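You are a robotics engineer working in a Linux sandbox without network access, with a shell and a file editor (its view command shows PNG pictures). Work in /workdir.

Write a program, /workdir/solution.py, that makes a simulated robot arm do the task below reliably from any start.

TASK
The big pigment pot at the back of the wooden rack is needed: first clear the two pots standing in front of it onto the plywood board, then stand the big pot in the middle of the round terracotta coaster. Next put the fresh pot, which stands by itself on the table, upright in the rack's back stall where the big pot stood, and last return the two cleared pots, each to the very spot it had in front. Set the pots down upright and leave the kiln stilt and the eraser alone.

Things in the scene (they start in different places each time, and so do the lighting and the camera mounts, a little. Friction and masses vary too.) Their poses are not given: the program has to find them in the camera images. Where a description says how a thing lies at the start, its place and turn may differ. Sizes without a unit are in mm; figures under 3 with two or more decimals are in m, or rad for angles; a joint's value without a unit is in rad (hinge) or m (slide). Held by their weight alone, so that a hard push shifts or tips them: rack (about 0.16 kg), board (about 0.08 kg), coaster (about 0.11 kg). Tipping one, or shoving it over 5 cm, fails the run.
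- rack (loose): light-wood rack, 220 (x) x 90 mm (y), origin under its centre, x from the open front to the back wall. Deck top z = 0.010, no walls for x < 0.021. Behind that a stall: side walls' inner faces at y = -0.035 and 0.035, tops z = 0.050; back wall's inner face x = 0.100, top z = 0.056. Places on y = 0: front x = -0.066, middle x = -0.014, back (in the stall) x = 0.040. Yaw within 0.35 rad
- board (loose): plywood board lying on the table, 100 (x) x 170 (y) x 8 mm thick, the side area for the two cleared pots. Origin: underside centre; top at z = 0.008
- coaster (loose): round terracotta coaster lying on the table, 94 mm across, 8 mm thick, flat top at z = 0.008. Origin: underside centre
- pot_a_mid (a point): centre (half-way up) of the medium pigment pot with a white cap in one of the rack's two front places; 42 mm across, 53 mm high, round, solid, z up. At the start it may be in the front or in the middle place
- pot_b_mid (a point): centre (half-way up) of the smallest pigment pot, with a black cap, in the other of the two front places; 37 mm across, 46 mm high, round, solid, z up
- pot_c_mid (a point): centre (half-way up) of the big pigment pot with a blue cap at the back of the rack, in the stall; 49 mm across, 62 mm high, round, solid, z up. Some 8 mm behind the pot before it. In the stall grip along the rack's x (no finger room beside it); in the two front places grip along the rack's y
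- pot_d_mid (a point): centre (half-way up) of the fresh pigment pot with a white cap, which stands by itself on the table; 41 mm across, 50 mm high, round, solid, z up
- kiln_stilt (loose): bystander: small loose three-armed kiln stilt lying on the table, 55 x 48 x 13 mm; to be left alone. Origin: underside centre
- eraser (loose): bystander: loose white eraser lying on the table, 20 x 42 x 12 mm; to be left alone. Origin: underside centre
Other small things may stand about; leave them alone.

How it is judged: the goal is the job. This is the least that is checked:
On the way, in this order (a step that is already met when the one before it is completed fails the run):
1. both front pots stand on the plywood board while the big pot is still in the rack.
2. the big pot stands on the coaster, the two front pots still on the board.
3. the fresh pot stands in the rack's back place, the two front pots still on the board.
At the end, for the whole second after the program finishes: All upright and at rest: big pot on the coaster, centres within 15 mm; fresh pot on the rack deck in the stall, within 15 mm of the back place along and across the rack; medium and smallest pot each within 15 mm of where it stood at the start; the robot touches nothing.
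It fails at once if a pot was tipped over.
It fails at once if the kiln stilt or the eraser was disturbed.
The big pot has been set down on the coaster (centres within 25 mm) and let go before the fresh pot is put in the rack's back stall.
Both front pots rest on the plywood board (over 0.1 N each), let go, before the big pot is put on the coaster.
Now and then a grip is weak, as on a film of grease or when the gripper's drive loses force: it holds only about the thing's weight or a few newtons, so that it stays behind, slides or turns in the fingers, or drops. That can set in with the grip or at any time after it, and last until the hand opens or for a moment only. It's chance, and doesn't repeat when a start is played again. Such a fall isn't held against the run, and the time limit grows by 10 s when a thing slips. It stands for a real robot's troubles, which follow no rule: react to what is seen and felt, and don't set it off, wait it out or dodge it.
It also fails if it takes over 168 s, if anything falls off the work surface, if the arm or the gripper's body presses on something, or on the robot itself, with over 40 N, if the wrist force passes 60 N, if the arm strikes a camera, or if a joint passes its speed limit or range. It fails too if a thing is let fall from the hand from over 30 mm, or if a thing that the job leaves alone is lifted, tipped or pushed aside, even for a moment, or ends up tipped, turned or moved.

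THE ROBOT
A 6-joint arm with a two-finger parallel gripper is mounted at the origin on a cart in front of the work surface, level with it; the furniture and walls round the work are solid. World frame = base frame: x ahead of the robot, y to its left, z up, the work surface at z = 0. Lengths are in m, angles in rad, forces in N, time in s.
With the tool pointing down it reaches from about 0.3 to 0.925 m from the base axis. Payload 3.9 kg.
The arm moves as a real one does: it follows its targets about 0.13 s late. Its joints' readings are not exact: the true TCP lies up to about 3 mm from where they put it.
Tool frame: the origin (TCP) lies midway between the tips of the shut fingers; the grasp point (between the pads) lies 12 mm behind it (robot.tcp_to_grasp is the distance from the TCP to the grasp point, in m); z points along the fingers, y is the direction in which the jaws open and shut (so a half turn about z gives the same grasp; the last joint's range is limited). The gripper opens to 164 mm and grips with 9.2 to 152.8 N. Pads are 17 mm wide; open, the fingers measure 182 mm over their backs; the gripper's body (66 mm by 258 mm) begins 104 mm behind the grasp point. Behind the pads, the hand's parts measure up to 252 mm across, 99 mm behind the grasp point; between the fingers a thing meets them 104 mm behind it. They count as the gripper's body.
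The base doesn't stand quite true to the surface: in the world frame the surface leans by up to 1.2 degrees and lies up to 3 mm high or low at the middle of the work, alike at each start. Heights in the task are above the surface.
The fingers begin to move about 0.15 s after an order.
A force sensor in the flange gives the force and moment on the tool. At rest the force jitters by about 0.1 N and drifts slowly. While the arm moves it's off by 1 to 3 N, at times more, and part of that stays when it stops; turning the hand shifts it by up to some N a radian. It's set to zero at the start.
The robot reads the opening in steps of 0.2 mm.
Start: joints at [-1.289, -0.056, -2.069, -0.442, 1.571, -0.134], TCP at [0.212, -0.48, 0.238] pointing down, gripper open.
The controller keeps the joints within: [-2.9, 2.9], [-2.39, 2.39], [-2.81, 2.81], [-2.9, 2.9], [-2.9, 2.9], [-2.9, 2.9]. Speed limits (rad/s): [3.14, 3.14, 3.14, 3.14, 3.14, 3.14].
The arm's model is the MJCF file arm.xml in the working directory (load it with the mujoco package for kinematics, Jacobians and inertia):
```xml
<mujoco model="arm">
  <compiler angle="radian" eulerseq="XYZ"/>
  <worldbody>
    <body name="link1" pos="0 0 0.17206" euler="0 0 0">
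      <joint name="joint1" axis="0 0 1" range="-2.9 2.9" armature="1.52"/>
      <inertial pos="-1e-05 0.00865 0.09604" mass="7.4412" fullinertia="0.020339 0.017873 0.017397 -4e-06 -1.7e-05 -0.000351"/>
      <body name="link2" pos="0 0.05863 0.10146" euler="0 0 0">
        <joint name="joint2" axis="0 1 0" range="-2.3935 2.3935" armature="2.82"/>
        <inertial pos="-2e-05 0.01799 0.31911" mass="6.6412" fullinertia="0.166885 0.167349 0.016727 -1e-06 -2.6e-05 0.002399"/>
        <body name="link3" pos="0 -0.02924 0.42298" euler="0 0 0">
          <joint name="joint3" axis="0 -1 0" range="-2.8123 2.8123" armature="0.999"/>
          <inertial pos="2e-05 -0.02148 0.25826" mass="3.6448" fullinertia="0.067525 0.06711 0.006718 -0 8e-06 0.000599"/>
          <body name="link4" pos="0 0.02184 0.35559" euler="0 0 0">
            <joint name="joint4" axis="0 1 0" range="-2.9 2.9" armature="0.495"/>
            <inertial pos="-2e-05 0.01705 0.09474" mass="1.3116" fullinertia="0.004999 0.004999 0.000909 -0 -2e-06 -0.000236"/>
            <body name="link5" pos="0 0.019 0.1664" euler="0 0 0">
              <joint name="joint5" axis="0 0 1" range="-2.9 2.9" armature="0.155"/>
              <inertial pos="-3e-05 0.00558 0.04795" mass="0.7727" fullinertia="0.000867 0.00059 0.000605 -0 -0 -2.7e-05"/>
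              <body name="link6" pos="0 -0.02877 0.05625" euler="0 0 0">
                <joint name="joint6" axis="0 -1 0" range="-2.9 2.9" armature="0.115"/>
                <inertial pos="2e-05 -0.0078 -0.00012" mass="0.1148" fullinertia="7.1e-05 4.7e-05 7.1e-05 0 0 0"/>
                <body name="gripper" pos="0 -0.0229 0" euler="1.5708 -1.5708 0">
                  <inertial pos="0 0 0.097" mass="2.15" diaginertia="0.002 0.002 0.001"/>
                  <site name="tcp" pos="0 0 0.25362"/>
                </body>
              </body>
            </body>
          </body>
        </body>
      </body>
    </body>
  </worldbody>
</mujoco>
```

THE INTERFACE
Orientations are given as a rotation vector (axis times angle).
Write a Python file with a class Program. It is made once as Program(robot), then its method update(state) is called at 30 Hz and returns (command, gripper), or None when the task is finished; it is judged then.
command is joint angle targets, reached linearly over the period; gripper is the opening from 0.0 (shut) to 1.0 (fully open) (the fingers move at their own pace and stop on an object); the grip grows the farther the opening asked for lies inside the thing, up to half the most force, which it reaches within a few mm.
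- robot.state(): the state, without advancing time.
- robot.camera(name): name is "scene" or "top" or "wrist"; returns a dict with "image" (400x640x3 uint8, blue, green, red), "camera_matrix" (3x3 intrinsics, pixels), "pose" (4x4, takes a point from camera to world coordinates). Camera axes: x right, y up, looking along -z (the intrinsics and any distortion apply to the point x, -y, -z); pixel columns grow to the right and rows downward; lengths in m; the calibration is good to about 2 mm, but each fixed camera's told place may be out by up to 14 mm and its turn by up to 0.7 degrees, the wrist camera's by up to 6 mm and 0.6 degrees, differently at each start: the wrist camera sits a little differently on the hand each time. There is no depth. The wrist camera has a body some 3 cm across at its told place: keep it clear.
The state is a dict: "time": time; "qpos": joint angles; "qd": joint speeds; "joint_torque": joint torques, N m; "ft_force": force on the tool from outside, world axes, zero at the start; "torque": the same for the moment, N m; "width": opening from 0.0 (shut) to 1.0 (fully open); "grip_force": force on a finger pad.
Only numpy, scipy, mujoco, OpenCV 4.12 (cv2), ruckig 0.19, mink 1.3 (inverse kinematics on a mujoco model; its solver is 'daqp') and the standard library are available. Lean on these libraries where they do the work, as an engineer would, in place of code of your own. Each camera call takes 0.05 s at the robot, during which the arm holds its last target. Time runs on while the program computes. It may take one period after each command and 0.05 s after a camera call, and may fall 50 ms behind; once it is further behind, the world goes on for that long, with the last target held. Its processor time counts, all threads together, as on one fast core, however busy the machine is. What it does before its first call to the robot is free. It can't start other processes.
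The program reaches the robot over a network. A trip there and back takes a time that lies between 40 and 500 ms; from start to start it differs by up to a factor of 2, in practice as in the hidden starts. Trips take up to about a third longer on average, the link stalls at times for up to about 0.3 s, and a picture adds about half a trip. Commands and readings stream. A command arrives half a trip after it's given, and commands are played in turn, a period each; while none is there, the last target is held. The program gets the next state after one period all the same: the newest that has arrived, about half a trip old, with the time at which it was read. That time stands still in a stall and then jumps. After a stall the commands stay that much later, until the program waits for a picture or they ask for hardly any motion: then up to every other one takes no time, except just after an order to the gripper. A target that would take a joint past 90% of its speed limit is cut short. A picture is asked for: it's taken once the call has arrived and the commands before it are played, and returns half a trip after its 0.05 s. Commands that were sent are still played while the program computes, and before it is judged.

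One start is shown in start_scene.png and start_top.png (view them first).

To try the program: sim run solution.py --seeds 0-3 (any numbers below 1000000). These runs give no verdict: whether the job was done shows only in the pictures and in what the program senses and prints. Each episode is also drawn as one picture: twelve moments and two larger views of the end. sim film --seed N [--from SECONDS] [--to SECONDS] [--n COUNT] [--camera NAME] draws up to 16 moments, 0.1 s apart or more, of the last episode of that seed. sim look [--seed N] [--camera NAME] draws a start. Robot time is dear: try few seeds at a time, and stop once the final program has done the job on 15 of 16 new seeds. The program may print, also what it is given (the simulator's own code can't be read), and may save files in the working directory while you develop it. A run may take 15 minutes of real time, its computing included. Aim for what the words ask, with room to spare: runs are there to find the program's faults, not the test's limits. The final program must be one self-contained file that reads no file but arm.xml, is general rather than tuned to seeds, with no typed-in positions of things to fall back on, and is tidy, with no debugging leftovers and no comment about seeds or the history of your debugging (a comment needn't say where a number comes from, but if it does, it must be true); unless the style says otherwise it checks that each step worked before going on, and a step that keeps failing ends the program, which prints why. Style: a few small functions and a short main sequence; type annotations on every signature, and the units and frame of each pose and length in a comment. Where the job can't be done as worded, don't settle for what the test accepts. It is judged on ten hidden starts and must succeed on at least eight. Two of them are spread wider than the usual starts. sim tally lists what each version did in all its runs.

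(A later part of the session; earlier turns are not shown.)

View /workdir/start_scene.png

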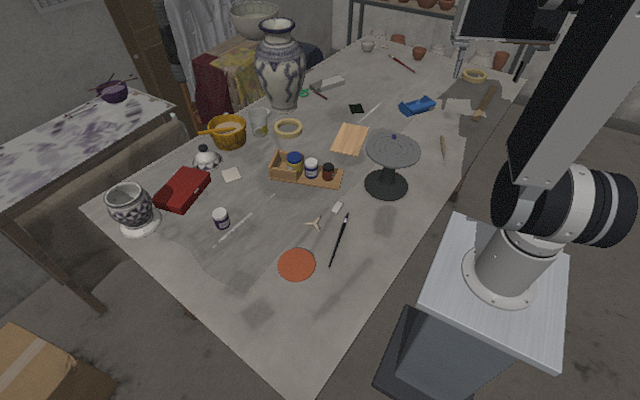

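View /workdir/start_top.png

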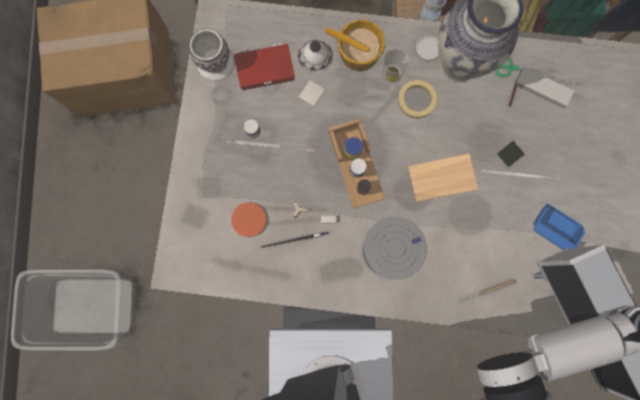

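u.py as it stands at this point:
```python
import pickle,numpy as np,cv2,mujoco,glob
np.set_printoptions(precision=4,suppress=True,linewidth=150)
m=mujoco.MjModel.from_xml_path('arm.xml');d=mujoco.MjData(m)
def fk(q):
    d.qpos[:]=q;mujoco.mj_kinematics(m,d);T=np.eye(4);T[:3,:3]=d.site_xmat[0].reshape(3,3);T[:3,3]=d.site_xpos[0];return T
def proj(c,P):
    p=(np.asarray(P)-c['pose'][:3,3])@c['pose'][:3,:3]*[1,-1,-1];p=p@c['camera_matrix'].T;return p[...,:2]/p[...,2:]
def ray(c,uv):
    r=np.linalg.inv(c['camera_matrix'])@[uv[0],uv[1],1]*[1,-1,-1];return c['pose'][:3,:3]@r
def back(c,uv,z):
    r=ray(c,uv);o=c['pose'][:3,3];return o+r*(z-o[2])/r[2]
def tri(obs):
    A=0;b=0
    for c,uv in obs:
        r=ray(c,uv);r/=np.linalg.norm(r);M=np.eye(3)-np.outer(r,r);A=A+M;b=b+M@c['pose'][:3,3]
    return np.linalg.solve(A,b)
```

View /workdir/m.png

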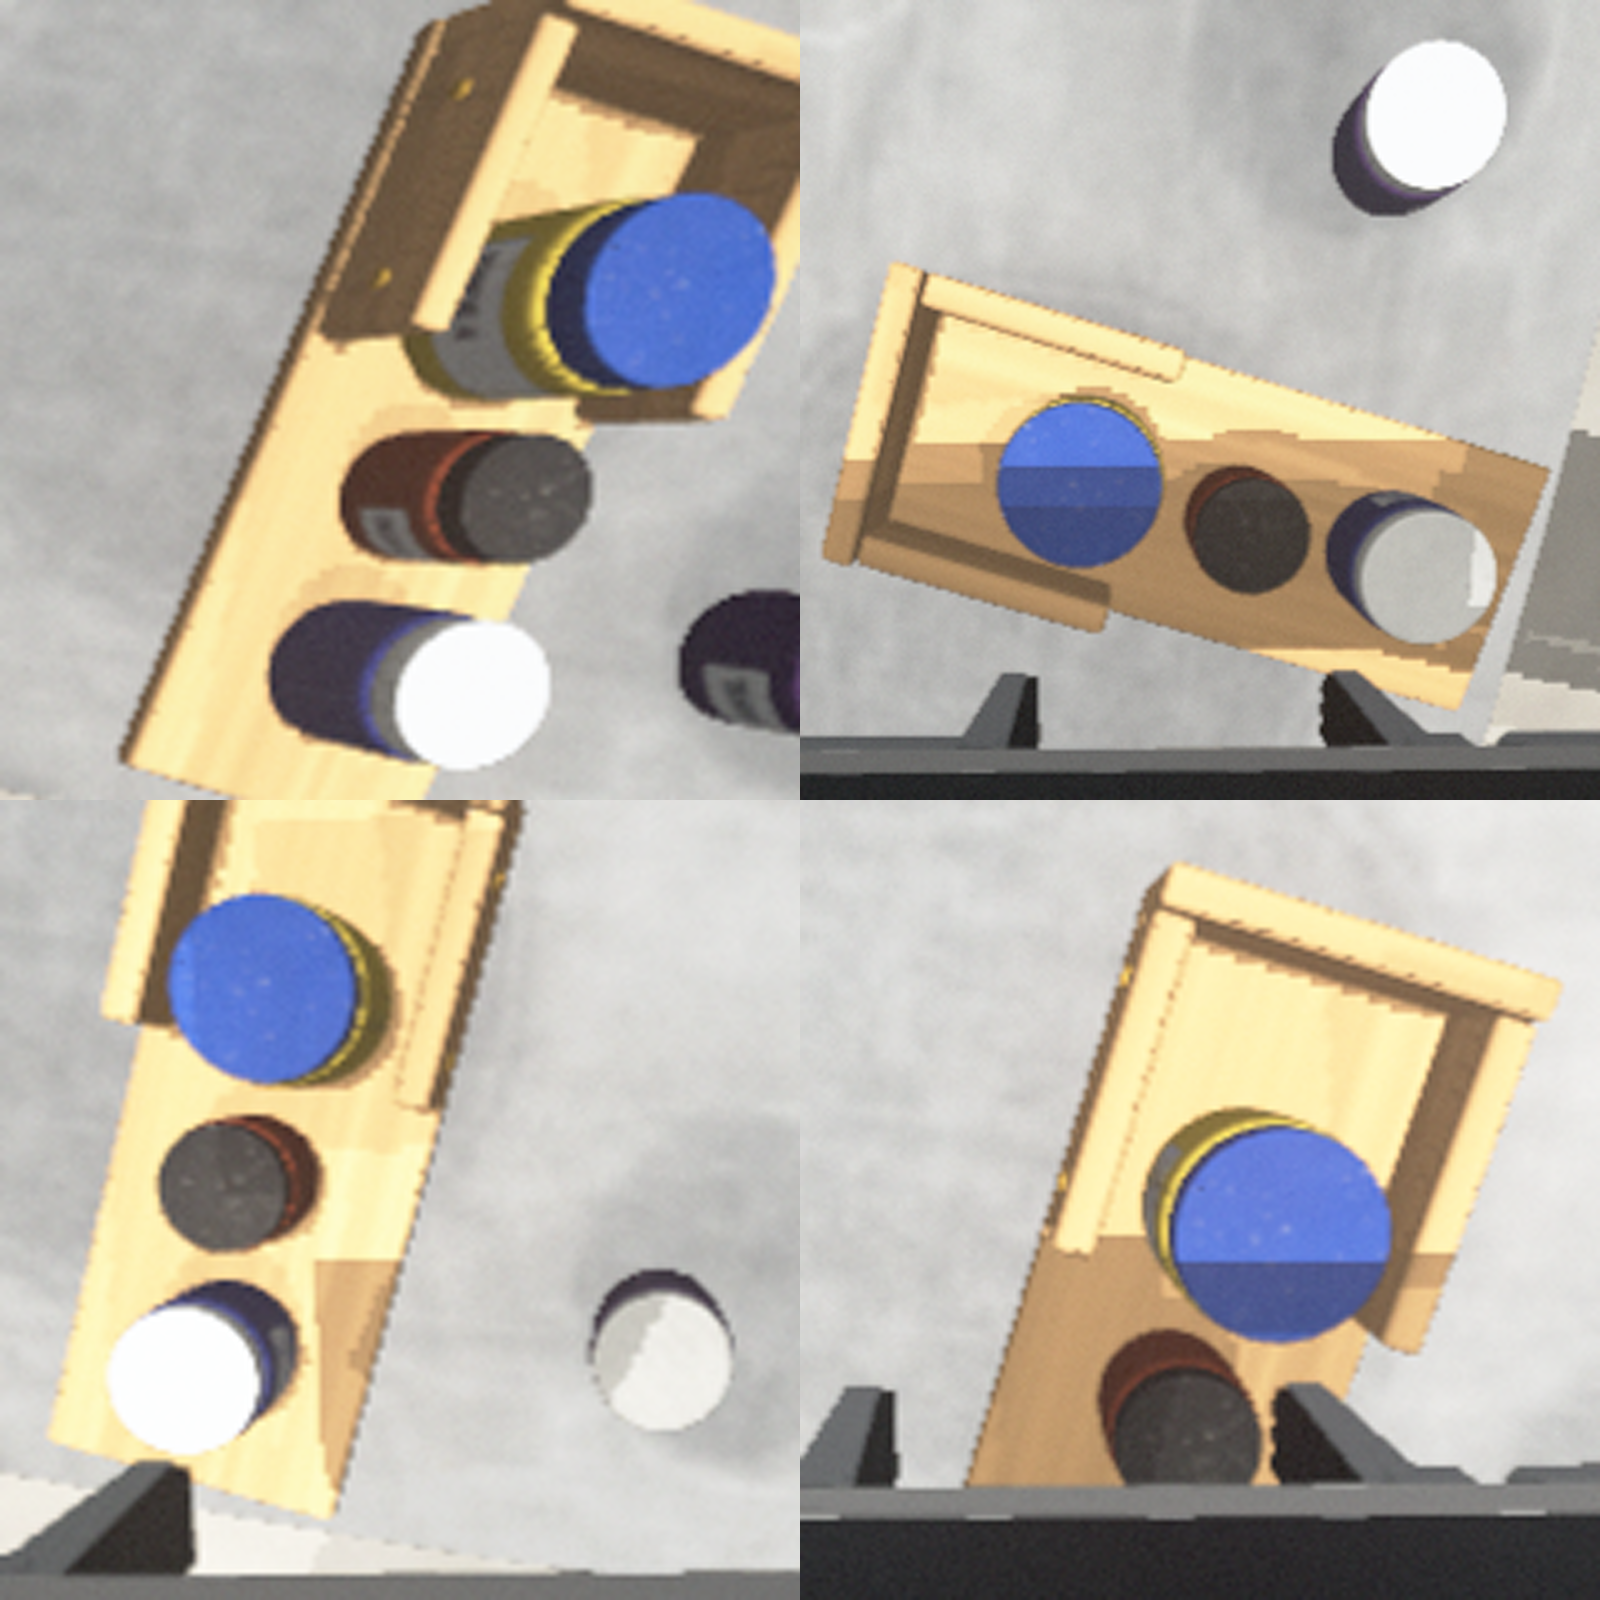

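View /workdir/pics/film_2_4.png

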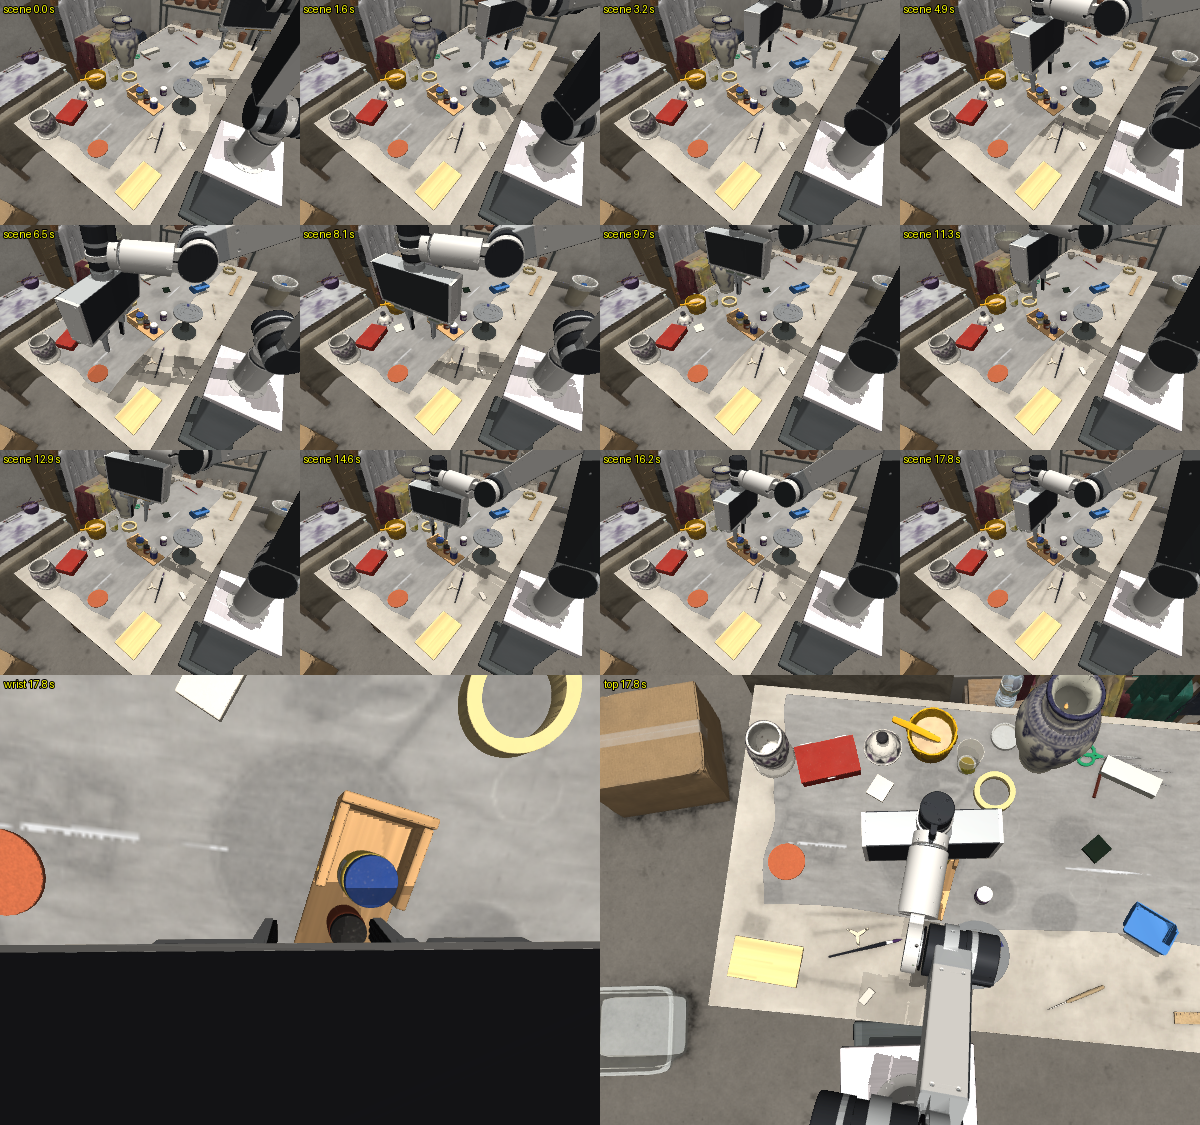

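```bash
cd /workdir; mkdir -p tops; for i in 1 2 3 4 5 6; do cp pics/look_$i.png tops/$((i-1)).png; done; for s in $(seq 6 35); do f=$(sim look --seed $s --camera top | awk '{print $2}'); cp $f tops/$s.png; done; python -c "
import cv2,numpy as np
im=[cv2.imread(f'tops/{i}.png')[20:320,140:590] for i in range(6,36)]
im=[cv2.resize(i,None,fx=.8,fy=.8,interpolation=cv2.INTER_AREA) for i in im]
cv2.imwrite('m.png',np.vstack([np.hstack(im[i:i+5]) for i in range(0,30,5)]))"
```

View /workdir/m.png

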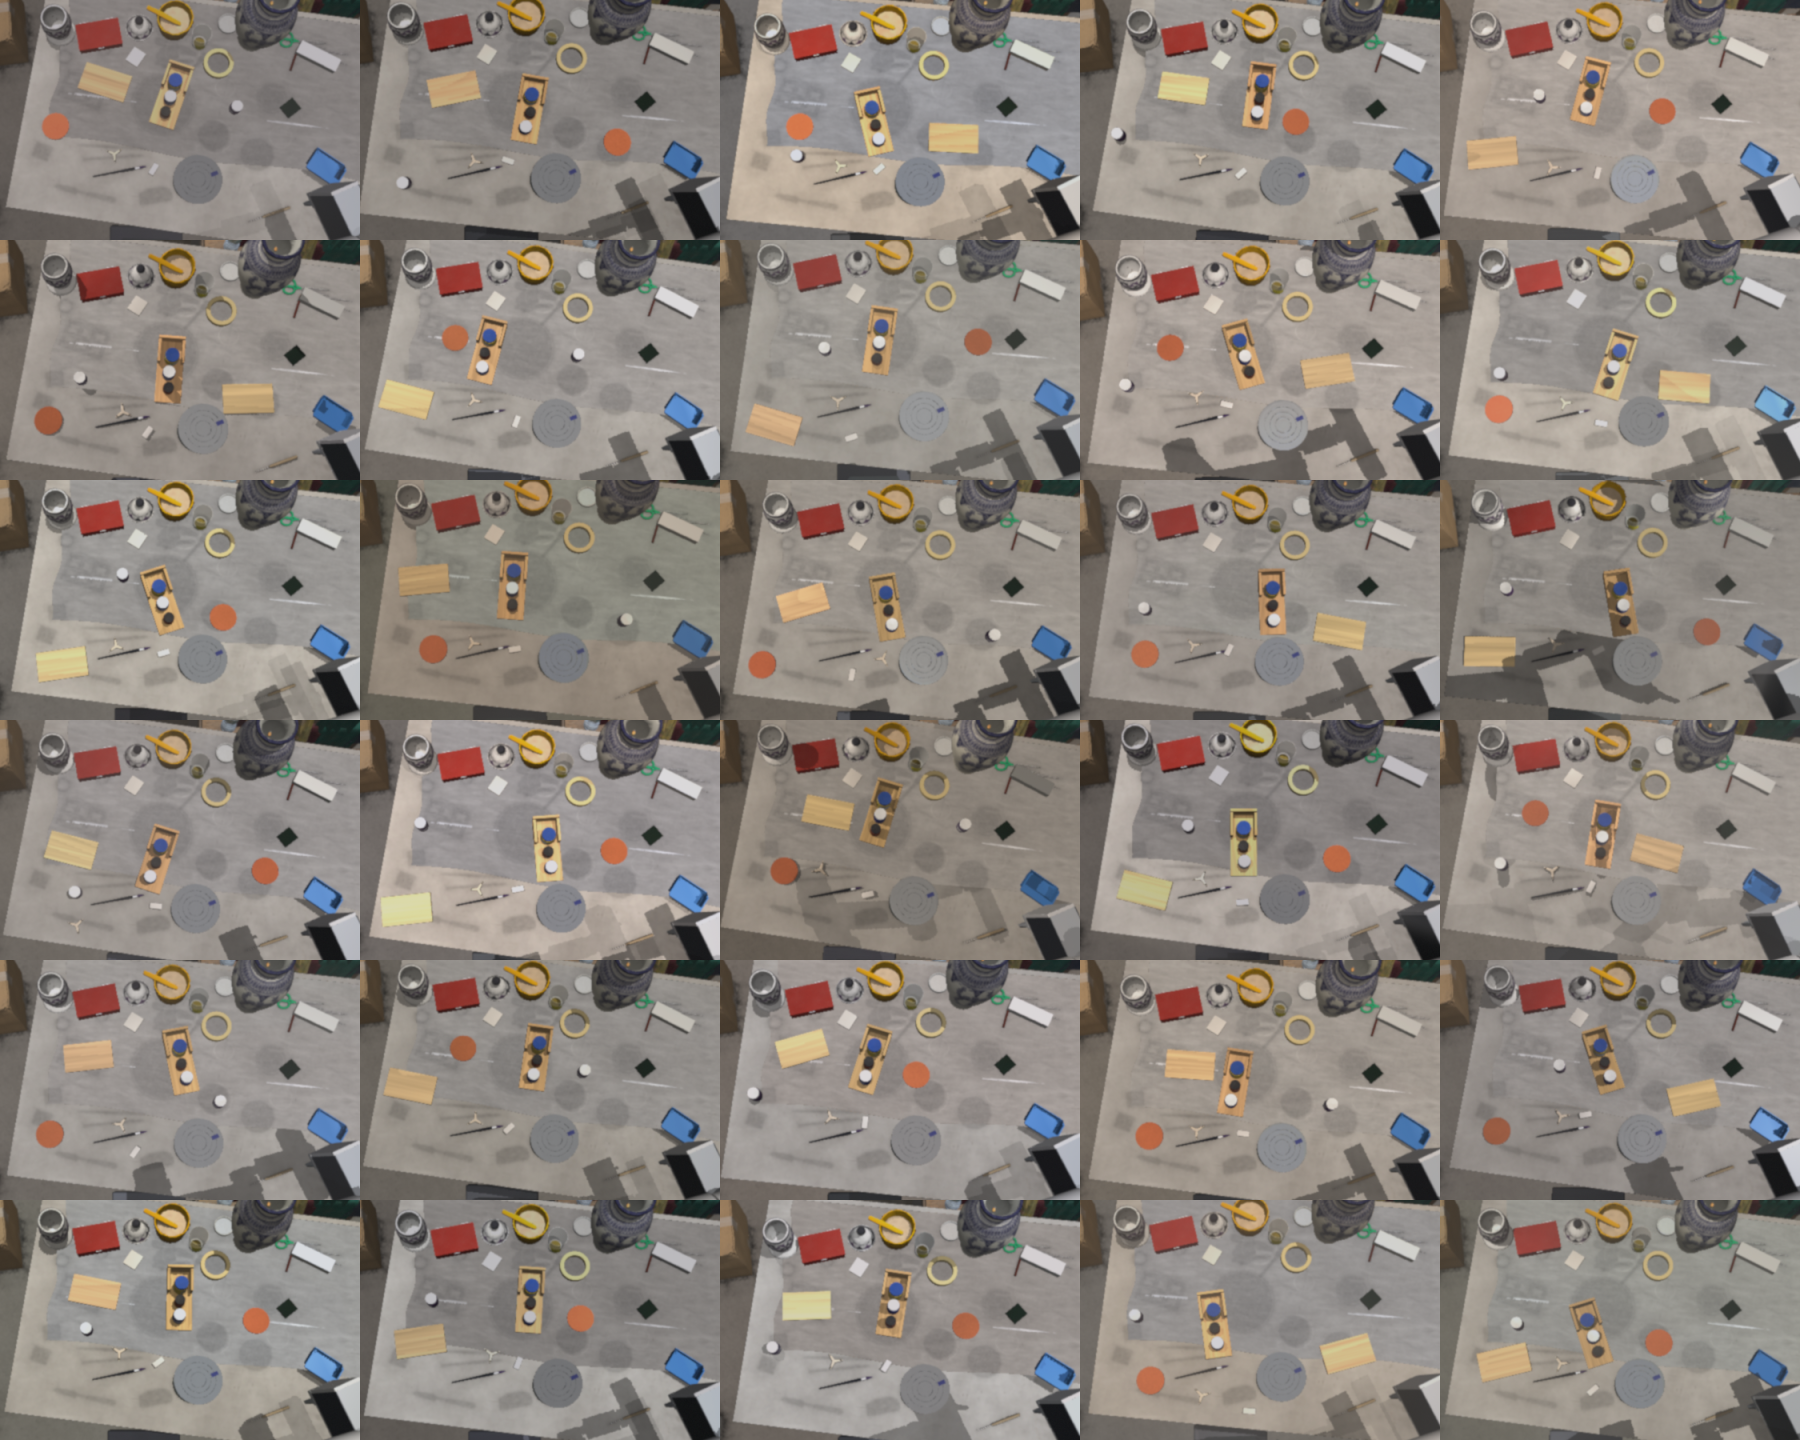

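```bash
cd /workdir; cat > vis.py <<'E'
from __future__ import annotations
from dataclasses import dataclass
import cv2, numpy as np
from scipy.ndimage import map_coordinates
from scipy.optimize import least_squares
from scipy.spatial.transform import Rotation
Array=np.ndarray
cv2.setNumThreads(1)
@dataclass
class View:
    image: Array
    matrix: Array
    pose: Array
    def project(self, points):
        p = ((points - self.pose[:3, 3]) @ self.pose[:3, :3] * [1, -1, -1]) @ self.matrix.T
        return p[..., :2] / p[..., 2:]
    def rectify(self, centre, half, step):
        nx,ny=(np.asarray(half)/step*np.ones(2)).astype(int)
        gx,gy=np.meshgrid(np.arange(-nx,nx+1)*step,np.arange(-ny,ny+1)*step)
        grid=centre+np.dstack([gx,gy,0*gx])
        uv=self.project(grid).astype(np.float32)
        return cv2.remap(self.image,uv,None,cv2.INTER_LINEAR,borderMode=cv2.BORDER_REPLICATE),grid
def make_view(shot, rows=400):
    img=shot['image'][:rows].astype(np.float32)+8
    log=np.log(img)
    px=log[::4,::4].reshape(-1,3); lum=px.mean(1)
    px=px[(lum>np.median(lum))&(np.ptp(px,axis=1)<.3)]
    return View(log-np.median(px,0),shot['camera_matrix'],shot['pose'])
def ramp(v,a,b): return np.clip((v-a)/(b-a),0,1)
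def likeness(p,colour):
    b,g,r=np.moveaxis(p,-1,0); light=(b+g+r)/3; grey=ramp(abs(r-b),.35,.2)
    if colour=='blue': return ramp(b-r,.15,.4)
    if colour=='white': return grey*ramp(light,-.8,-.45)
    if colour=='black': return grey*ramp(light,-.4,-.7)
    if colour=='grey': return grey
    if colour=='terracotta': return ramp(r-g,.25,.4)*ramp(g-b,.0,.15)
    return ramp(g-b,.08,.22)*ramp(r-g,.48,.35)
def disc_scores(patch,radius,colour,soft=.02):
    gx,gy=(cv2.Sobel(patch,-1,*d,scale=1/8) for d in((1,0),(0,1)))
    xx,yy,xy=((a*b).mean(2) for a,b in((gx,gx),(gy,gy),(gx,gy)))
    n=int(radius)+3; y,x=np.mgrid[-n:n+1,-n:n+1]; d=np.hypot(x,y); ang=2*np.arctan2(y,x)
    rim=np.exp(-(d-radius)**2); rim/=rim.sum(); face=(d<.85*radius)*1.; face/=face.sum()
    e=xx+yy+soft**2
    ring=cv2.filter2D((xx-yy)/e,-1,rim*np.cos(ang))+cv2.filter2D(2*xy/e,-1,rim*np.sin(ang))
    return ring*cv2.filter2D(likeness(patch,colour),-1,face)
def box_scores(layer,size,yaw,step):
    n=int((np.hypot(*size)/2+.02)/step); y,x=np.mgrid[-n:n+1,-n:n+1]*step
    u,v=x*np.cos(yaw)+y*np.sin(yaw),y*np.cos(yaw)-x*np.sin(yaw)
    out=np.maximum(abs(u)-size[0]/2,abs(v)-size[1]/2)
    inside=ramp(out,step/2,-step/2); band=(out<.016)*(1-inside)
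    return cv2.filter2D(layer,-1,inside/inside.sum()-.5*band/band.sum())
E
cat > t1.py <<'E'
from u import *
from vis import *
from scipy.ndimage import maximum_filter
import time
D=pickle.load(open(glob.glob('data/p0*')[0],'rb'));t=D['top']
out=[]
for s in range(36):
    im=cv2.imread(f'tops/{s}.png');v=make_view({**t,'image':im});t0=time.time()
    C=lambda z:np.array([.52,0,z]);H=(.32,.56);st=.0025
    def peaks(sc,g,n=3):
        pk=np.argwhere(sc==maximum_filter(sc,15));pk=sorted(pk,key=lambda p:-sc[tuple(p)])[:n];return [(g[tuple(p)],sc[tuple(p)]) for p in pk]
    r={}
    for n,z,rad,col in [('c',.072,.0225,'blue'),('coaster',.008,.047,'terracotta'),('wheel',.147,.075,'grey'),('d',.05,.019,'white')]:
        p,g=v.rectify(C(z),H,st);sc=disc_scores(p,rad/st,col,.03 if n!='wheel' else .01)
        r[n]=peaks(sc,g)
    p,g=v.rectify(C(.008),H,.004);w=likeness(p,'wood')
    c=r['c'][0][0]
    ys=np.arange(-.6,.61,.05);sc=np.array([box_scores(w,(.22,.09),y,.004)-(np.linalg.norm(g[...,:2]+.04*np.array([np.cos(y),np.sin(y)])-c[:2],axis=2)>.015) for y in ys]);k=np.unravel_index(sc.argmax(),sc.shape);rack=(g[k[1:]],ys[k[0]],sc.max())
    ys=np.arange(-1.55,1.6,.1);sc=np.array([box_scores(w,(.1,.17),y,.004) for y in ys]);k=np.unravel_index(sc.argmax(),sc.shape);board=(g[k[1:]],ys[k[0]],sc.max())
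    print(s,{k:[round(float(x[1]),2) for x in v_] for k,v_ in r.items()},'rack',rack[0][:2],'%.2f %.2f'%rack[1:],'board',board[0][:2],'%.2f %.2f'%board[1:],r['wheel'][0][0][:2],round(time.time()-t0,2))
    for n,pk in r.items():
        for i,(P,_) in enumerate(pk[:2 if n=='d' else 1]): cv2.circle(im,tuple(np.round(v.project(P)).astype(int)),3,(0,255,0) if i==0 else (0,0,255),-1)
    for P,y,_ in (rack,board): cv2.line(im,*[tuple(np.round(v.project(P+a*np.array([np.cos(y),np.sin(y),0]))).astype(int)) for a in(0,.1)],(255,0,255),2)
    out.append(cv2.resize(im[40:320,140:560],None,fx=.7,fy=.7,interpolation=cv2.INTER_AREA))
cv2.imwrite('m.png',np.vstack([np.hstack(out[i:i+6]) for i in range(0,36,6)]))
E
python t1.py
```

View /workdir/m.png

```text
0 {'c': [0.9, 0.32, 0.22], 'coaster': [0.92, 0.05, 0.03], 'wheel': [0.71, 0.37, 0.35], 'd': [0.9, 0.88, 0.37]} rack [ 0.624 -0.084] -0.35 0.62 board [ 0.524 -0.356] 0.15 0.94 [ 0.3625 -0.1525] 2.18
1 {'c': [0.91, 0.06, 0.05], 'coaster': [0.91, 0.0, 0.0], 'wheel': [0.72, 0.36, 0.35], 'd': [0.91, 0.89, 0.37]} rack [0.588 0.08 ] 0.35 0.64 board [ 0.528 -0.384] 0.05 0.94 [ 0.39   -0.1325] 2.44
2 {'c': [0.91, 0.27, 0.27], 'coaster': [0.88, 0.03, 0.0], 'wheel': [0.8, 0.43, 0.32], 'd': [0.9, 0.8, 0.39]} rack [ 0.608 -0.056] 0.00 0.66 board [0.612 0.328] 0.15 0.94 [ 0.385  -0.1375] 2.17
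3 {'c': [0.92, 0.3, 0.28], 'coaster': [0.85, 0.02, 0.01], 'wheel': [0.65, 0.43, 0.36], 'd': [0.89, 0.84, 0.38]} rack [ 0.64 -0.04] 0.25 0.66 board [0.432 0.336] -0.05 0.93 [ 0.38   -0.1375] 2.28
4 {'c': [0.92, 0.32, 0.31], 'coaster': [0.89, 0.29, 0.11], 'wheel': [0.86, 0.39, 0.32], 'd': [0.92, 0.89, 0.39]} rack [ 0.564 -0.06 ] -0.25 0.65 board [0.344 0.356] -0.15 0.95 [ 0.3525 -0.13  ] 2.23
5 {'c': [0.88, 0.35, 0.15], 'coaster': [0.89, 0.2, 0.04], 'wheel': [0.87, 0.37, 0.37], 'd': [0.87, 0.87, 0.37]} rack [ 0.672 -0.024] -0.15 0.68 board [ 0.6   -0.288] -0.25 0.95 [ 0.3725 -0.1325] 2.03
6 {'c': [0.9, 0.31, 0.31], 'coaster': [0.85, 0.01, 0.0], 'wheel': [0.87, 0.36, 0.34], 'd': [0.87, 0.86, 0.38]} rack [ 0.684 -0.064] -0.30 0.60 board [0.724 0.168] -0.35 0.92 [ 0.38  -0.125] 2.28
7 {'c': [0.92, 0.34, 0.16], 'coaster': [0.9, 0.0, 0.0], 'wheel': [0.82, 0.36, 0.33], 'd': [0.89, 0.86, 0.36]} rack [ 0.62  -0.052] -0.20 0.63 board [0.696 0.208] 0.25 0.93 [ 0.3825 -0.12  ] 2.47
8 {'c': [0.92, 0.33, 0.17], 'coaster': [0.87, 0.22, 0.05], 'wheel': [0.86, 0.35, 0.32], 'd': [0.9, 0.81, 0.39]} rack [0.584 0.   ] 0.20 0.69 board [ 0.528 -0.268] -0.05 0.95 [ 0.3725 -0.1325] 1.79
9 {'c': [0.89, 0.3, 0.28], 'coaster': [0.85, 0.05, 0.01], 'wheel': [0.85, 0.39, 0.34], 'd': [0.87, 0.76, 0.37]} rack [ 0.68  -0.088] -0.15 0.65 board [0.7   0.172] -0.15 0.94 [ 0.375 -0.145] 2.18
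10 {'c': [0.91, 0.33, 0.19], 'coaster': [0.85, 0.02, 0.0], 'wheel': [0.67, 0.36, 0.34], 'd': [0.89, 0.82, 0.34]} rack [0.688 0.012] -0.25 0.65 board [0.476 0.344] 0.05 0.90 [ 0.38  -0.115] 1.97
11 {'c': [0.9, 0.47, 0.14], 'coaster': [0.92, 0.15, 0.04], 'wheel': [0.69, 0.39, 0.35], 'd': [0.94, 0.83, 0.37]} rack [ 0.564 -0.056] -0.10 0.63 board [ 0.456 -0.316] 0.05 0.95 [ 0.3525 -0.1425] 2.39
12 {'c': [0.9, 0.33, 0.23], 'coaster': [0.8, 0.04, 0.0], 'wheel': [0.83, 0.36, 0.32], 'd': [0.91, 0.87, 0.37]} rack [0.624 0.092] -0.25 0.67 board [0.456 0.36 ] -0.25 0.94 [ 0.3675 -0.1225] 2.07
13 {'c': [0.9, 0.29, 0.04], 'coaster': [0.91, 0.0, 0.0], 'wheel': [0.58, 0.45, 0.32], 'd': [0.91, 0.88, 0.37]} rack [ 0.652 -0.02 ] -0.15 0.63 board [0.372 0.332] -0.25 0.91 [ 0.39   -0.1475] 1.77
14 {'c': [0.92, 0.32, 0.31], 'coaster': [0.85, 0.19, 0.04], 'wheel': [0.81, 0.48, 0.35], 'd': [0.91, 0.88, 0.39]} rack [ 0.608 -0.032] 0.25 0.65 board [ 0.552 -0.316] 0.15 0.95 [ 0.365  -0.1425] 1.39
15 {'c': [0.91, 0.29, 0.05], 'coaster': [0.9, 0.04, 0.02], 'wheel': [0.85, 0.4, 0.39], 'd': [0.89, 0.83, 0.49]} rack [ 0.568 -0.072] -0.30 0.62 board [ 0.496 -0.304] -0.05 0.94 [ 0.3725 -0.1425] 1.51
16 {'c': [0.9, 0.3, 0.08], 'coaster': [0.86, 0.04, 0.0], 'wheel': [0.87, 0.42, 0.34], 'd': [0.89, 0.87, 0.39]} rack [ 0.588 -0.028] 0.30 0.68 board [0.372 0.308] 0.15 0.95 [ 0.38 -0.14] 1.47
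17 {'c': [0.89, 0.31, 0.3], 'coaster': [0.91, 0.01, 0.0], 'wheel': [0.83, 0.33, 0.32], 'd': [0.91, 0.88, 0.38]} rack [0.632 0.004] -0.10 0.58 board [0.66  0.308] 0.05 0.94 [ 0.385 -0.145] 1.52
18 {'c': [0.93, 0.32, 0.29], 'coaster': [0.89, 0.06, 0.01], 'wheel': [0.69, 0.4, 0.32], 'd': [0.93, 0.88, 0.38]} rack [ 0.568 -0.044] 0.15 0.69 board [0.58 0.24] 0.25 0.90 [ 0.3775 -0.1425] 1.53
19 {'c': [0.87, 0.17, 0.05], 'coaster': [0.86, 0.05, 0.01], 'wheel': [0.78, 0.37, 0.36], 'd': [0.9, 0.85, 0.36]} rack [ 0.584 -0.132] 0.00 0.66 board [ 0.48  -0.356] -0.15 0.93 [ 0.3725 -0.13  ] 1.66
20 {'c': [0.88, 0.31, 0.2], 'coaster': [0.77, 0.03, 0.0], 'wheel': [0.78, 0.31, 0.31], 'd': [0.93, 0.87, 0.34]} rack [ 0.584 -0.092] 0.15 0.64 board [0.416 0.348] -0.05 0.94 [ 0.3775 -0.125 ] 2.03
21 {'c': [0.9, 0.33, 0.2], 'coaster': [0.87, 0.07, 0.02], 'wheel': [0.84, 0.38, 0.36], 'd': [0.9, 0.86, 0.37]} rack [ 0.528 -0.012] -0.30 0.63 board [0.556 0.28 ] -0.25 0.93 [ 0.3525 -0.1175] 1.94
22 {'c': [0.9, 0.32, 0.29], 'coaster': [0.87, 0.27, 0.07], 'wheel': [0.84, 0.41, 0.38], 'd': [0.86, 0.84, 0.43]} rack [ 0.56  -0.116] 0.05 0.68 board [0.356 0.356] 0.15 0.92 [ 0.3525 -0.135 ] 2.23
23 {'c': [0.9, 0.5, 0.45], 'coaster': [0.87, 0.01, 0.0], 'wheel': [0.68, 0.36, 0.35], 'd': [0.94, 0.88, 0.36]} rack [ 0.684 -0.024] -0.30 0.63 board [0.684 0.156] -0.15 0.92 [ 0.3775 -0.115 ] 2.09
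24 {'c': [0.91, 0.28, 0.21], 'coaster': [0.88, 0.05, 0.0], 'wheel': [0.87, 0.42, 0.34], 'd': [0.88, 0.81, 0.35]} rack [ 0.58  -0.032] 0.00 0.65 board [0.42 0.3 ] -0.25 0.96 [ 0.38  -0.145] 2.14
25 {'c': [0.87, 0.26, 0.24], 'coaster': [0.85, 0.0, 0.0], 'wheel': [0.68, 0.35, 0.34], 'd': [0.95, 0.87, 0.51]} rack [ 0.612 -0.032] -0.15 0.57 board [ 0.544 -0.212] -0.25 0.82 [ 0.3775 -0.12  ] 2.05
26 {'c': [0.89, 0.33, 0.33], 'coaster': [0.89, 0.08, 0.01], 'wheel': [0.81, 0.36, 0.34], 'd': [0.93, 0.89, 0.48]} rack [ 0.656 -0.092] 0.15 0.65 board [0.672 0.224] 0.15 0.90 [ 0.3675 -0.1275] 1.95
27 {'c': [0.9, 0.32, 0.22], 'coaster': [0.83, 0.0, 0.0], 'wheel': [0.81, 0.39, 0.32], 'd': [0.9, 0.83, 0.41]} rack [ 0.668 -0.076] -0.15 0.66 board [0.568 0.352] -0.25 0.92 [ 0.3825 -0.115 ] 1.51
28 {'c': [0.91, 0.33, 0.18], 'coaster': [0.87, 0.04, 0.01], 'wheel': [0.81, 0.34, 0.33], 'd': [0.89, 0.86, 0.42]} rack [0.66  0.012] -0.30 0.64 board [0.7   0.248] 0.25 0.93 [ 0.375 -0.12 ] 1.55
29 {'c': [0.93, 0.31, 0.3], 'coaster': [0.91, 0.17, 0.04], 'wheel': [0.77, 0.39, 0.36], 'd': [0.92, 0.85, 0.42]} rack [ 0.58  -0.004] -0.15 0.67 board [0.64  0.148] -0.05 0.92 [ 0.355  -0.1375] 1.54
30 {'c': [0.87, 0.32, 0.15], 'coaster': [0.87, 0.01, 0.0], 'wheel': [0.71, 0.37, 0.34], 'd': [0.92, 0.82, 0.35]} rack [ 0.66  -0.032] 0.30 0.63 board [ 0.528 -0.336] 0.25 0.93 [ 0.3825 -0.1375] 1.82
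31 {'c': [0.9, 0.32, 0.22], 'coaster': [0.85, 0.03, 0.01], 'wheel': [0.81, 0.32, 0.32], 'd': [0.9, 0.87, 0.41]} rack [ 0.668 -0.088] -0.05 0.65 board [0.688 0.204] -0.15 0.92 [ 0.3775 -0.125 ] 1.79
32 {'c': [0.91, 0.34, 0.12], 'coaster': [0.85, 0.06, 0.01], 'wheel': [0.87, 0.35, 0.33], 'd': [0.91, 0.85, 0.38]} rack [ 0.664 -0.056] -0.10 0.64 board [0.516 0.316] 0.15 0.94 [ 0.3675 -0.125 ] 2.09
33 {'c': [0.9, 0.3, 0.26], 'coaster': [0.88, 0.17, 0.08], 'wheel': [0.79, 0.4, 0.4], 'd': [0.93, 0.87, 0.45]} rack [ 0.652 -0.068] -0.15 0.63 board [0.64  0.228] 0.05 0.87 [ 0.35  -0.145] 1.93
34 {'c': [0.9, 0.05, 0.04], 'coaster': [0.89, 0.0, 0.0], 'wheel': [0.84, 0.38, 0.37], 'd': [0.88, 0.88, 0.42]} rack [0.572 0.064] 0.15 0.63 board [ 0.472 -0.384] 0.25 0.95 [ 0.3875 -0.1375] 1.89
35 {'c': [0.88, 0.33, 0.31], 'coaster': [0.86, 0.01, 0.0], 'wheel': [0.83, 0.34, 0.33], 'd': [0.92, 0.85, 0.39]} rack [0.544 0.008] 0.30 0.61 board [0.444 0.304] 0.25 0.93 [ 0.3675 -0.1325] 1.77
```

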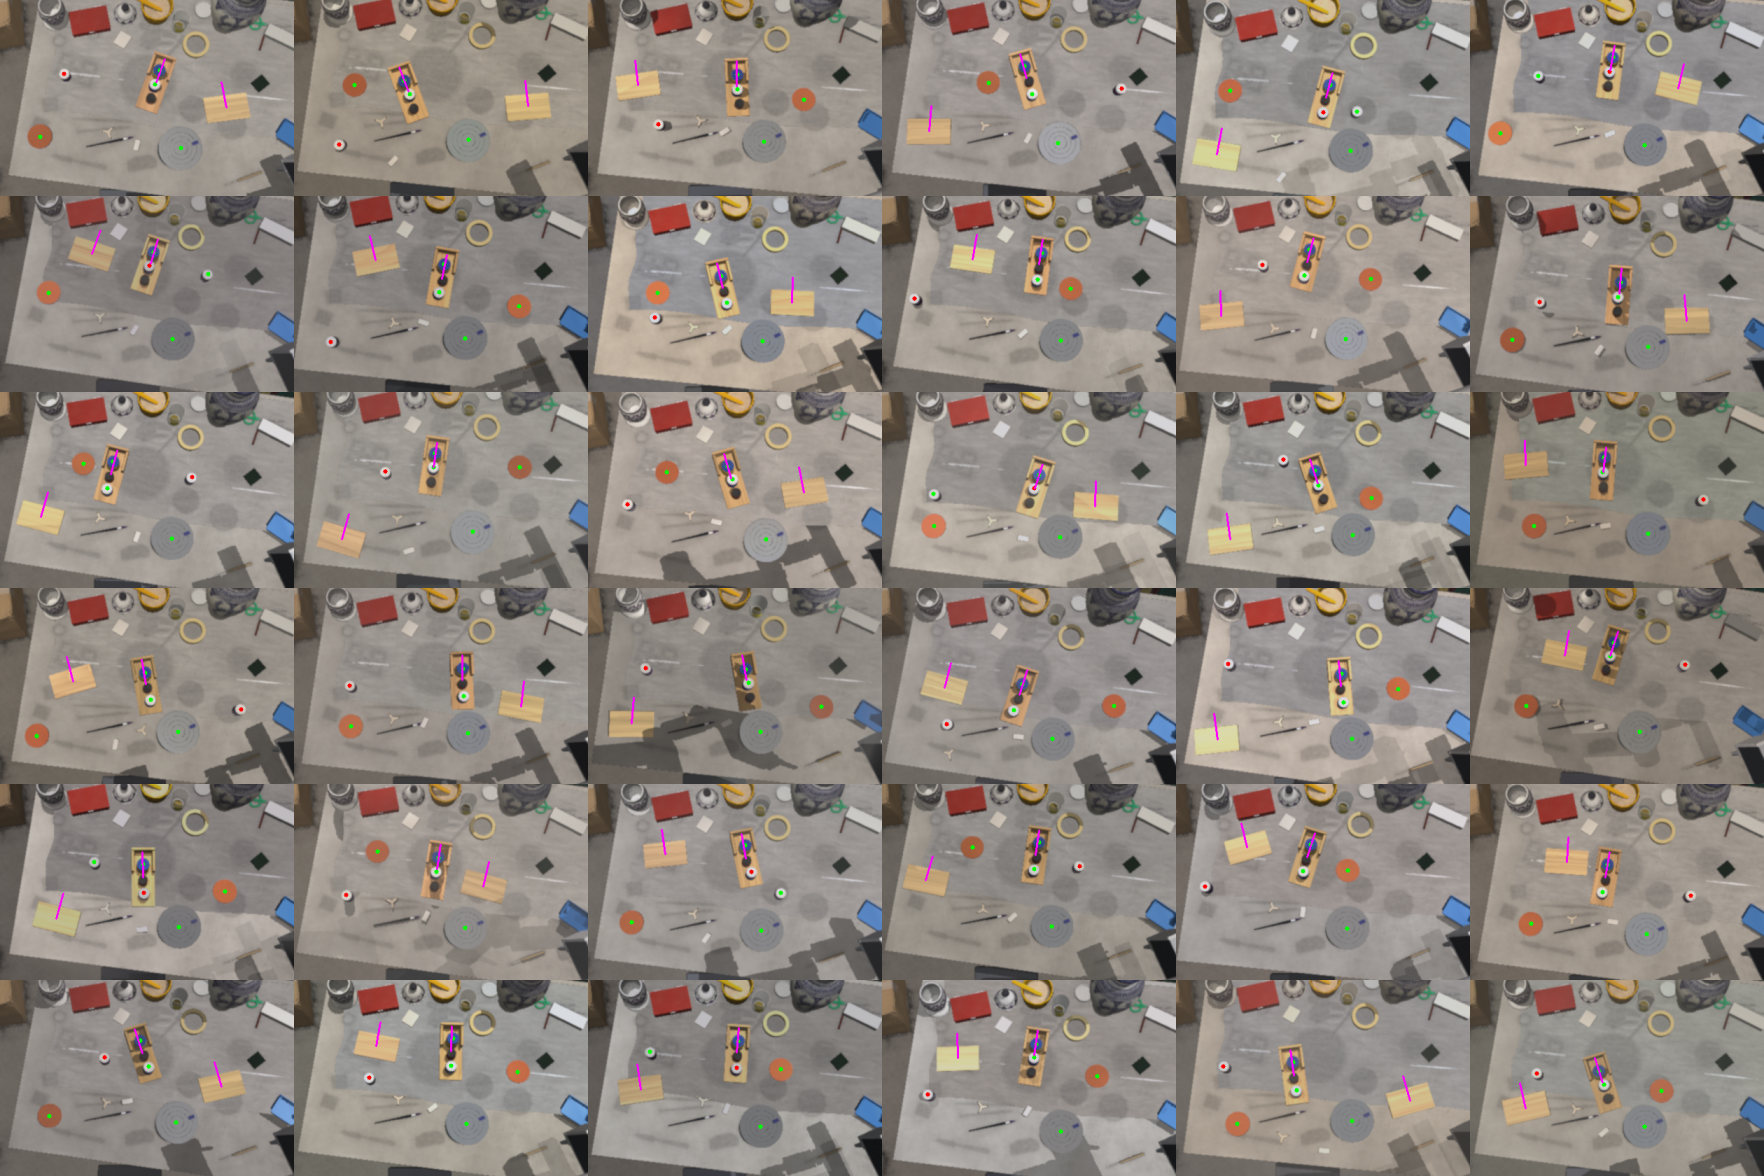

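```bash
cd /workdir; cat >> vis.py <<'E'
def fit_rim(view,centre,radius,angles=np.linspace(0,2*np.pi,60,endpoint=False),span=.003):
    d=np.c_[np.cos(angles),np.sin(angles),0*angles]
    rs=radius+np.linspace(-span,span,25)
    uv=view.project(centre+d[:,None]*rs[:,None])
    lin=np.exp(view.image)
    prof=np.stack([map_coordinates(lin[...,k],[uv[...,1],uv[...,0]],order=1,mode='nearest') for k in range(3)],-1)
    from scipy.ndimage import gaussian_filter1d
    g=np.linalg.norm(gaussian_filter1d(prof,2,axis=1,order=1,mode='nearest'),axis=2)
    e=rs[g.argmax(1)]
    pts=d[:,:2]*e[:,None]
    f=least_squares(lambda p:np.linalg.norm(pts-p[:2],axis=1)-p[2],[0,0,radius],loss='cauchy',f_scale=.0004,x_scale=.001)
    return centre+[*f.x[:2],0],f.x[2],np.mean(abs(f.fun)<.0007)
E
cat > t2.py <<'E'
from u import *
from vis import *
D=pickle.load(open(sorted(glob.glob('data/p1*'))[-1],'rb'))
L={'c':([.603,-.07,.072],.0225,'blue'),'b':([.55,-.056,.056],.0165,'black'),'a':([.5,-.043,.063],.019,'white'),'d':([.50,-.175,.05],.019,'white'),'coaster':([.59,.31,.008],.047,'terracotta'),'wheel':([.355,-.15,.147],.075,'grey')}
obs=[];out=[]
for i,s in enumerate(D['views']):
    v=make_view(s,230);im=cv2.resize(s['image'][:260],None,fx=2,fy=2,interpolation=cv2.INTER_CUBIC)
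    for n,(P,r,col) in L.items():
        P=np.array(P);uv=v.project(P+r*np.array([[1,0,0],[-1,0,0],[0,1,0],[0,-1,0]]))
        if uv.min()<0 or uv[:,0].max()>640 or uv[:,1].max()>222: continue
        p,g=v.rectify(P,r+.035,.0012);sc=disc_scores(p,r/.0012,col,.02);k=np.unravel_index(sc.argmax(),sc.shape)
        c,rr,fr=fit_rim(v,g[k],r);print(i,n,'%.2f'%sc.max(),g[k],c,'%.4f %.2f'%(rr,fr))
        obs.append((i,n,v.project(c),rr*1/(v.pose[2,3]-P[2])))
V=[make_view(s,230) for s in D['views']];names=list(L)
for extra in (0,1):
  def res(x,show=0):
    M=np.eye(4);M[:3,:3]=Rotation.from_rotvec(x[3:6]).as_matrix();M[:3,3]=x[:3];P=x[8:].reshape(-1,3);r=[]
    for i,n,uv,rr in obs:
        v=View(None,V[i].matrix,V[i].pose@M);p=v.project(P[names.index(n)]);c=v.matrix[:2,2];u=(p-c)/v.matrix[0,0];p=c+(p-c)*(1+extra*(x[6]+x[7]*u@u));r.append((p-uv)/.3)
        if show: print(i,n,p-uv,'r %.4f'%(rr*(v.pose[2,3]-P[names.index(n)][2])))
    return np.r_[np.ravel(r),x[:3]/.004,x[3:6]/.007,x[6]/.01,x[7]/.05]
  f=least_squares(res,np.r_[np.zeros(8),np.ravel([L[n][0] for n in names])],loss='soft_l1',x_scale=.001);res(f.x,1);print(f.cost,f.x[:8]);print(f.x[8:].reshape(-1,3))
E
python t2.py
```

```text
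0 c 0.92 [ 0.6042 -0.0952  0.072 ] [ 0.6046 -0.0955  0.072 ] 0.0229 0.92
0 b 0.88 [ 0.5548 -0.0788  0.056 ] [ 0.5541 -0.0797  0.056 ] 0.0174 0.82
0 a 0.79 [ 0.5036 -0.067   0.063 ] [ 0.5035 -0.0676  0.063 ] 0.0201 0.97
0 d 0.74 [ 0.506  -0.1954  0.05  ] [ 0.5061 -0.1954  0.05  ] 0.0190 0.87
1 c 0.92 [ 0.6066 -0.0928  0.072 ] [ 0.606  -0.0919  0.072 ] 0.0232 0.80
1 b 0.89 [ 0.556  -0.0764  0.056 ] [ 0.5557 -0.0762  0.056 ] 0.0173 0.83
1 a 0.94 [ 0.5048 -0.0658  0.063 ] [ 0.505  -0.0657  0.063 ] 0.0196 1.00
1 d 0.93 [ 0.5072 -0.1942  0.05  ] [ 0.5073 -0.1939  0.05  ] 0.0194 0.97
1 coaster 0.85 [0.6044 0.2836 0.008 ] [0.6047 0.2831 0.008 ] 0.0462 0.92
2 c 0.92 [ 0.6078 -0.088   0.072 ] [ 0.6078 -0.0888  0.072 ] 0.0227 0.95
2 b 0.88 [ 0.5572 -0.074   0.056 ] [ 0.5569 -0.0736  0.056 ] 0.0168 0.90
2 a 0.81 [ 0.506  -0.0634  0.063 ] [ 0.5065 -0.0626  0.063 ] 0.0200 1.00
2 coaster 0.77 [0.6068 0.2884 0.008 ] [0.6063 0.2885 0.008 ] 0.0457 0.97
3 coaster 0.77 [0.6008 0.2872 0.008 ] [0.6013 0.2872 0.008 ] 0.0457 1.00
4 c 0.25 [ 0.603 -0.088  0.072] [ 0.6025 -0.0892  0.072 ] 0.0215 0.45
4 b 0.87 [ 0.5524 -0.0764  0.056 ] [ 0.552  -0.0773  0.056 ] 0.0175 0.83
4 a 0.90 [ 0.5012 -0.067   0.063 ] [ 0.5014 -0.0667  0.063 ] 0.0196 0.98
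5 c 0.93 [ 0.6066 -0.0976  0.072 ] [ 0.6064 -0.0978  0.072 ] 0.0228 0.97
5 b 0.86 [ 0.556  -0.0824  0.056 ] [ 0.5563 -0.0818  0.056 ] 0.0174 0.70
5 a 0.88 [ 0.5048 -0.0706  0.063 ] [ 0.5055 -0.0704  0.063 ] 0.0197 0.90
5 d 0.90 [ 0.5072 -0.199   0.05  ] [ 0.5079 -0.198   0.05  ] 0.0193 1.00
6 c 0.92 [ 0.6066 -0.0988  0.072 ] [ 0.6062 -0.0981  0.072 ] 0.0227 0.98
6 b 0.88 [ 0.556  -0.0824  0.056 ] [ 0.5561 -0.0822  0.056 ] 0.0174 0.85
6 d 0.88 [ 0.5084 -0.1978  0.05  ] [ 0.5079 -0.1982  0.05  ] 0.0191 1.00
7 c 0.90 [ 0.6078 -0.0928  0.072 ] [ 0.6076 -0.093   0.072 ] 0.0232 0.88
0 c [-0.1724 -0.1404] r 0.0232
0 b [-0.3513 -0.1052] r 0.0177
0 a [ 0.1501 -0.0997] r 0.0203
0 d [-0.0694  0.1011] r 0.0192
1 c [ 0.226  -0.1886] r 0.0236
1 b [0.3267 0.0776] r 0.0175
1 a [-0.1087 -0.0255] r 0.0199
1 d [ 0.0192 -0.0175] r 0.0195
1 coaster [ 0.0172 -0.0155] r 0.0471
2 c [-0.3817  0.0986] r 0.0230
2 b [-0.2034 -0.1775] r 0.0170
2 a [ 0.1221 -0.0007] r 0.0202
2 coaster [0.2472 0.082 ] r 0.0466
3 coaster [ 0.0728 -0.2679] r 0.0466
4 c [-0.0856  2.8563] r 0.0219
4 b [0.0214 0.1611] r 0.0177
4 a [ 0.0427 -0.2075] r 0.0199
5 c [0.0498 0.0722] r 0.0232
5 b [0.3364 0.0479] r 0.0177
5 a [ 0.1961 -0.0104] r 0.0199
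5 d [ 0.1438 -0.0356] r 0.0194
6 c [-0.2497  0.0044] r 0.0232
6 b [-0.0219 -0.067 ] r 0.0177
6 d [-0.1667 -0.0094] r 0.0194
7 c [0.0094 0.3569] r 0.0237
15.692095225866296 [ 0.0025 -0.0022 -0.0005  0.0029  0.0022 -0.0069  0.      0.    ]
[[ 0.6045 -0.0962  0.0657]
 [ 0.5534 -0.0798  0.0502]
 [ 0.5023 -0.0681  0.0581]
 [ 0.5042 -0.197   0.0465]
 [ 0.606   0.2861 -0.001 ]
 [ 0.3763 -0.1213  0.0825]]
0 c [ 0.0746 -0.1163] r 0.0233
0 b [-0.1572 -0.0969] r 0.0177
0 a [ 0.3105 -0.0703] r 0.0203
0 d [-0.039   0.0611] r 0.0192
1 c [-0.0268 -0.0807] r 0.0237
1 b [0.1392 0.1441] r 0.0176
1 a [-0.2578  0.0226] r 0.0199
1 d [-0.0203 -0.0411] r 0.0195
1 coaster [-0.0632 -0.2991] r 0.0472
2 c [-0.1136 -0.1094] r 0.0231
2 b [-0.1258 -0.2132] r 0.0170
2 a [0.1794 0.0713] r 0.0202
2 coaster [0.2079 0.1146] r 0.0467
3 coaster [-0.1207 -0.1217] r 0.0467
4 c [-0.1357  2.6997] r 0.0219
4 b [0.0386 0.1311] r 0.0178
4 a [ 0.0828 -0.1894] r 0.0199
5 c [0.0187 0.1403] r 0.0232
5 b [0.2125 0.0907] r 0.0177
5 a [0.0611 0.0269] r 0.0199
5 d [0.0273 0.0188] r 0.0194
6 c [-0.0604  0.0287] r 0.0233
6 b [-0.0017 -0.0789] r 0.0177
6 d [-0.0343 -0.0524] r 0.0194
7 c [-0.0335  0.2016] r 0.0238
12.776341810734094 [ 0.0017 -0.0022 -0.0004  0.003   0.0002 -0.0067 -0.0015  0.0068]
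[[ 0.6046 -0.0962  0.0649]
 [ 0.5534 -0.0798  0.0496]
 [ 0.5023 -0.0681  0.0577]
 [ 0.5043 -0.1971  0.0467]
 [ 0.6062  0.2861 -0.0022]
 [ 0.3511 -0.1387  0.0759]]
```

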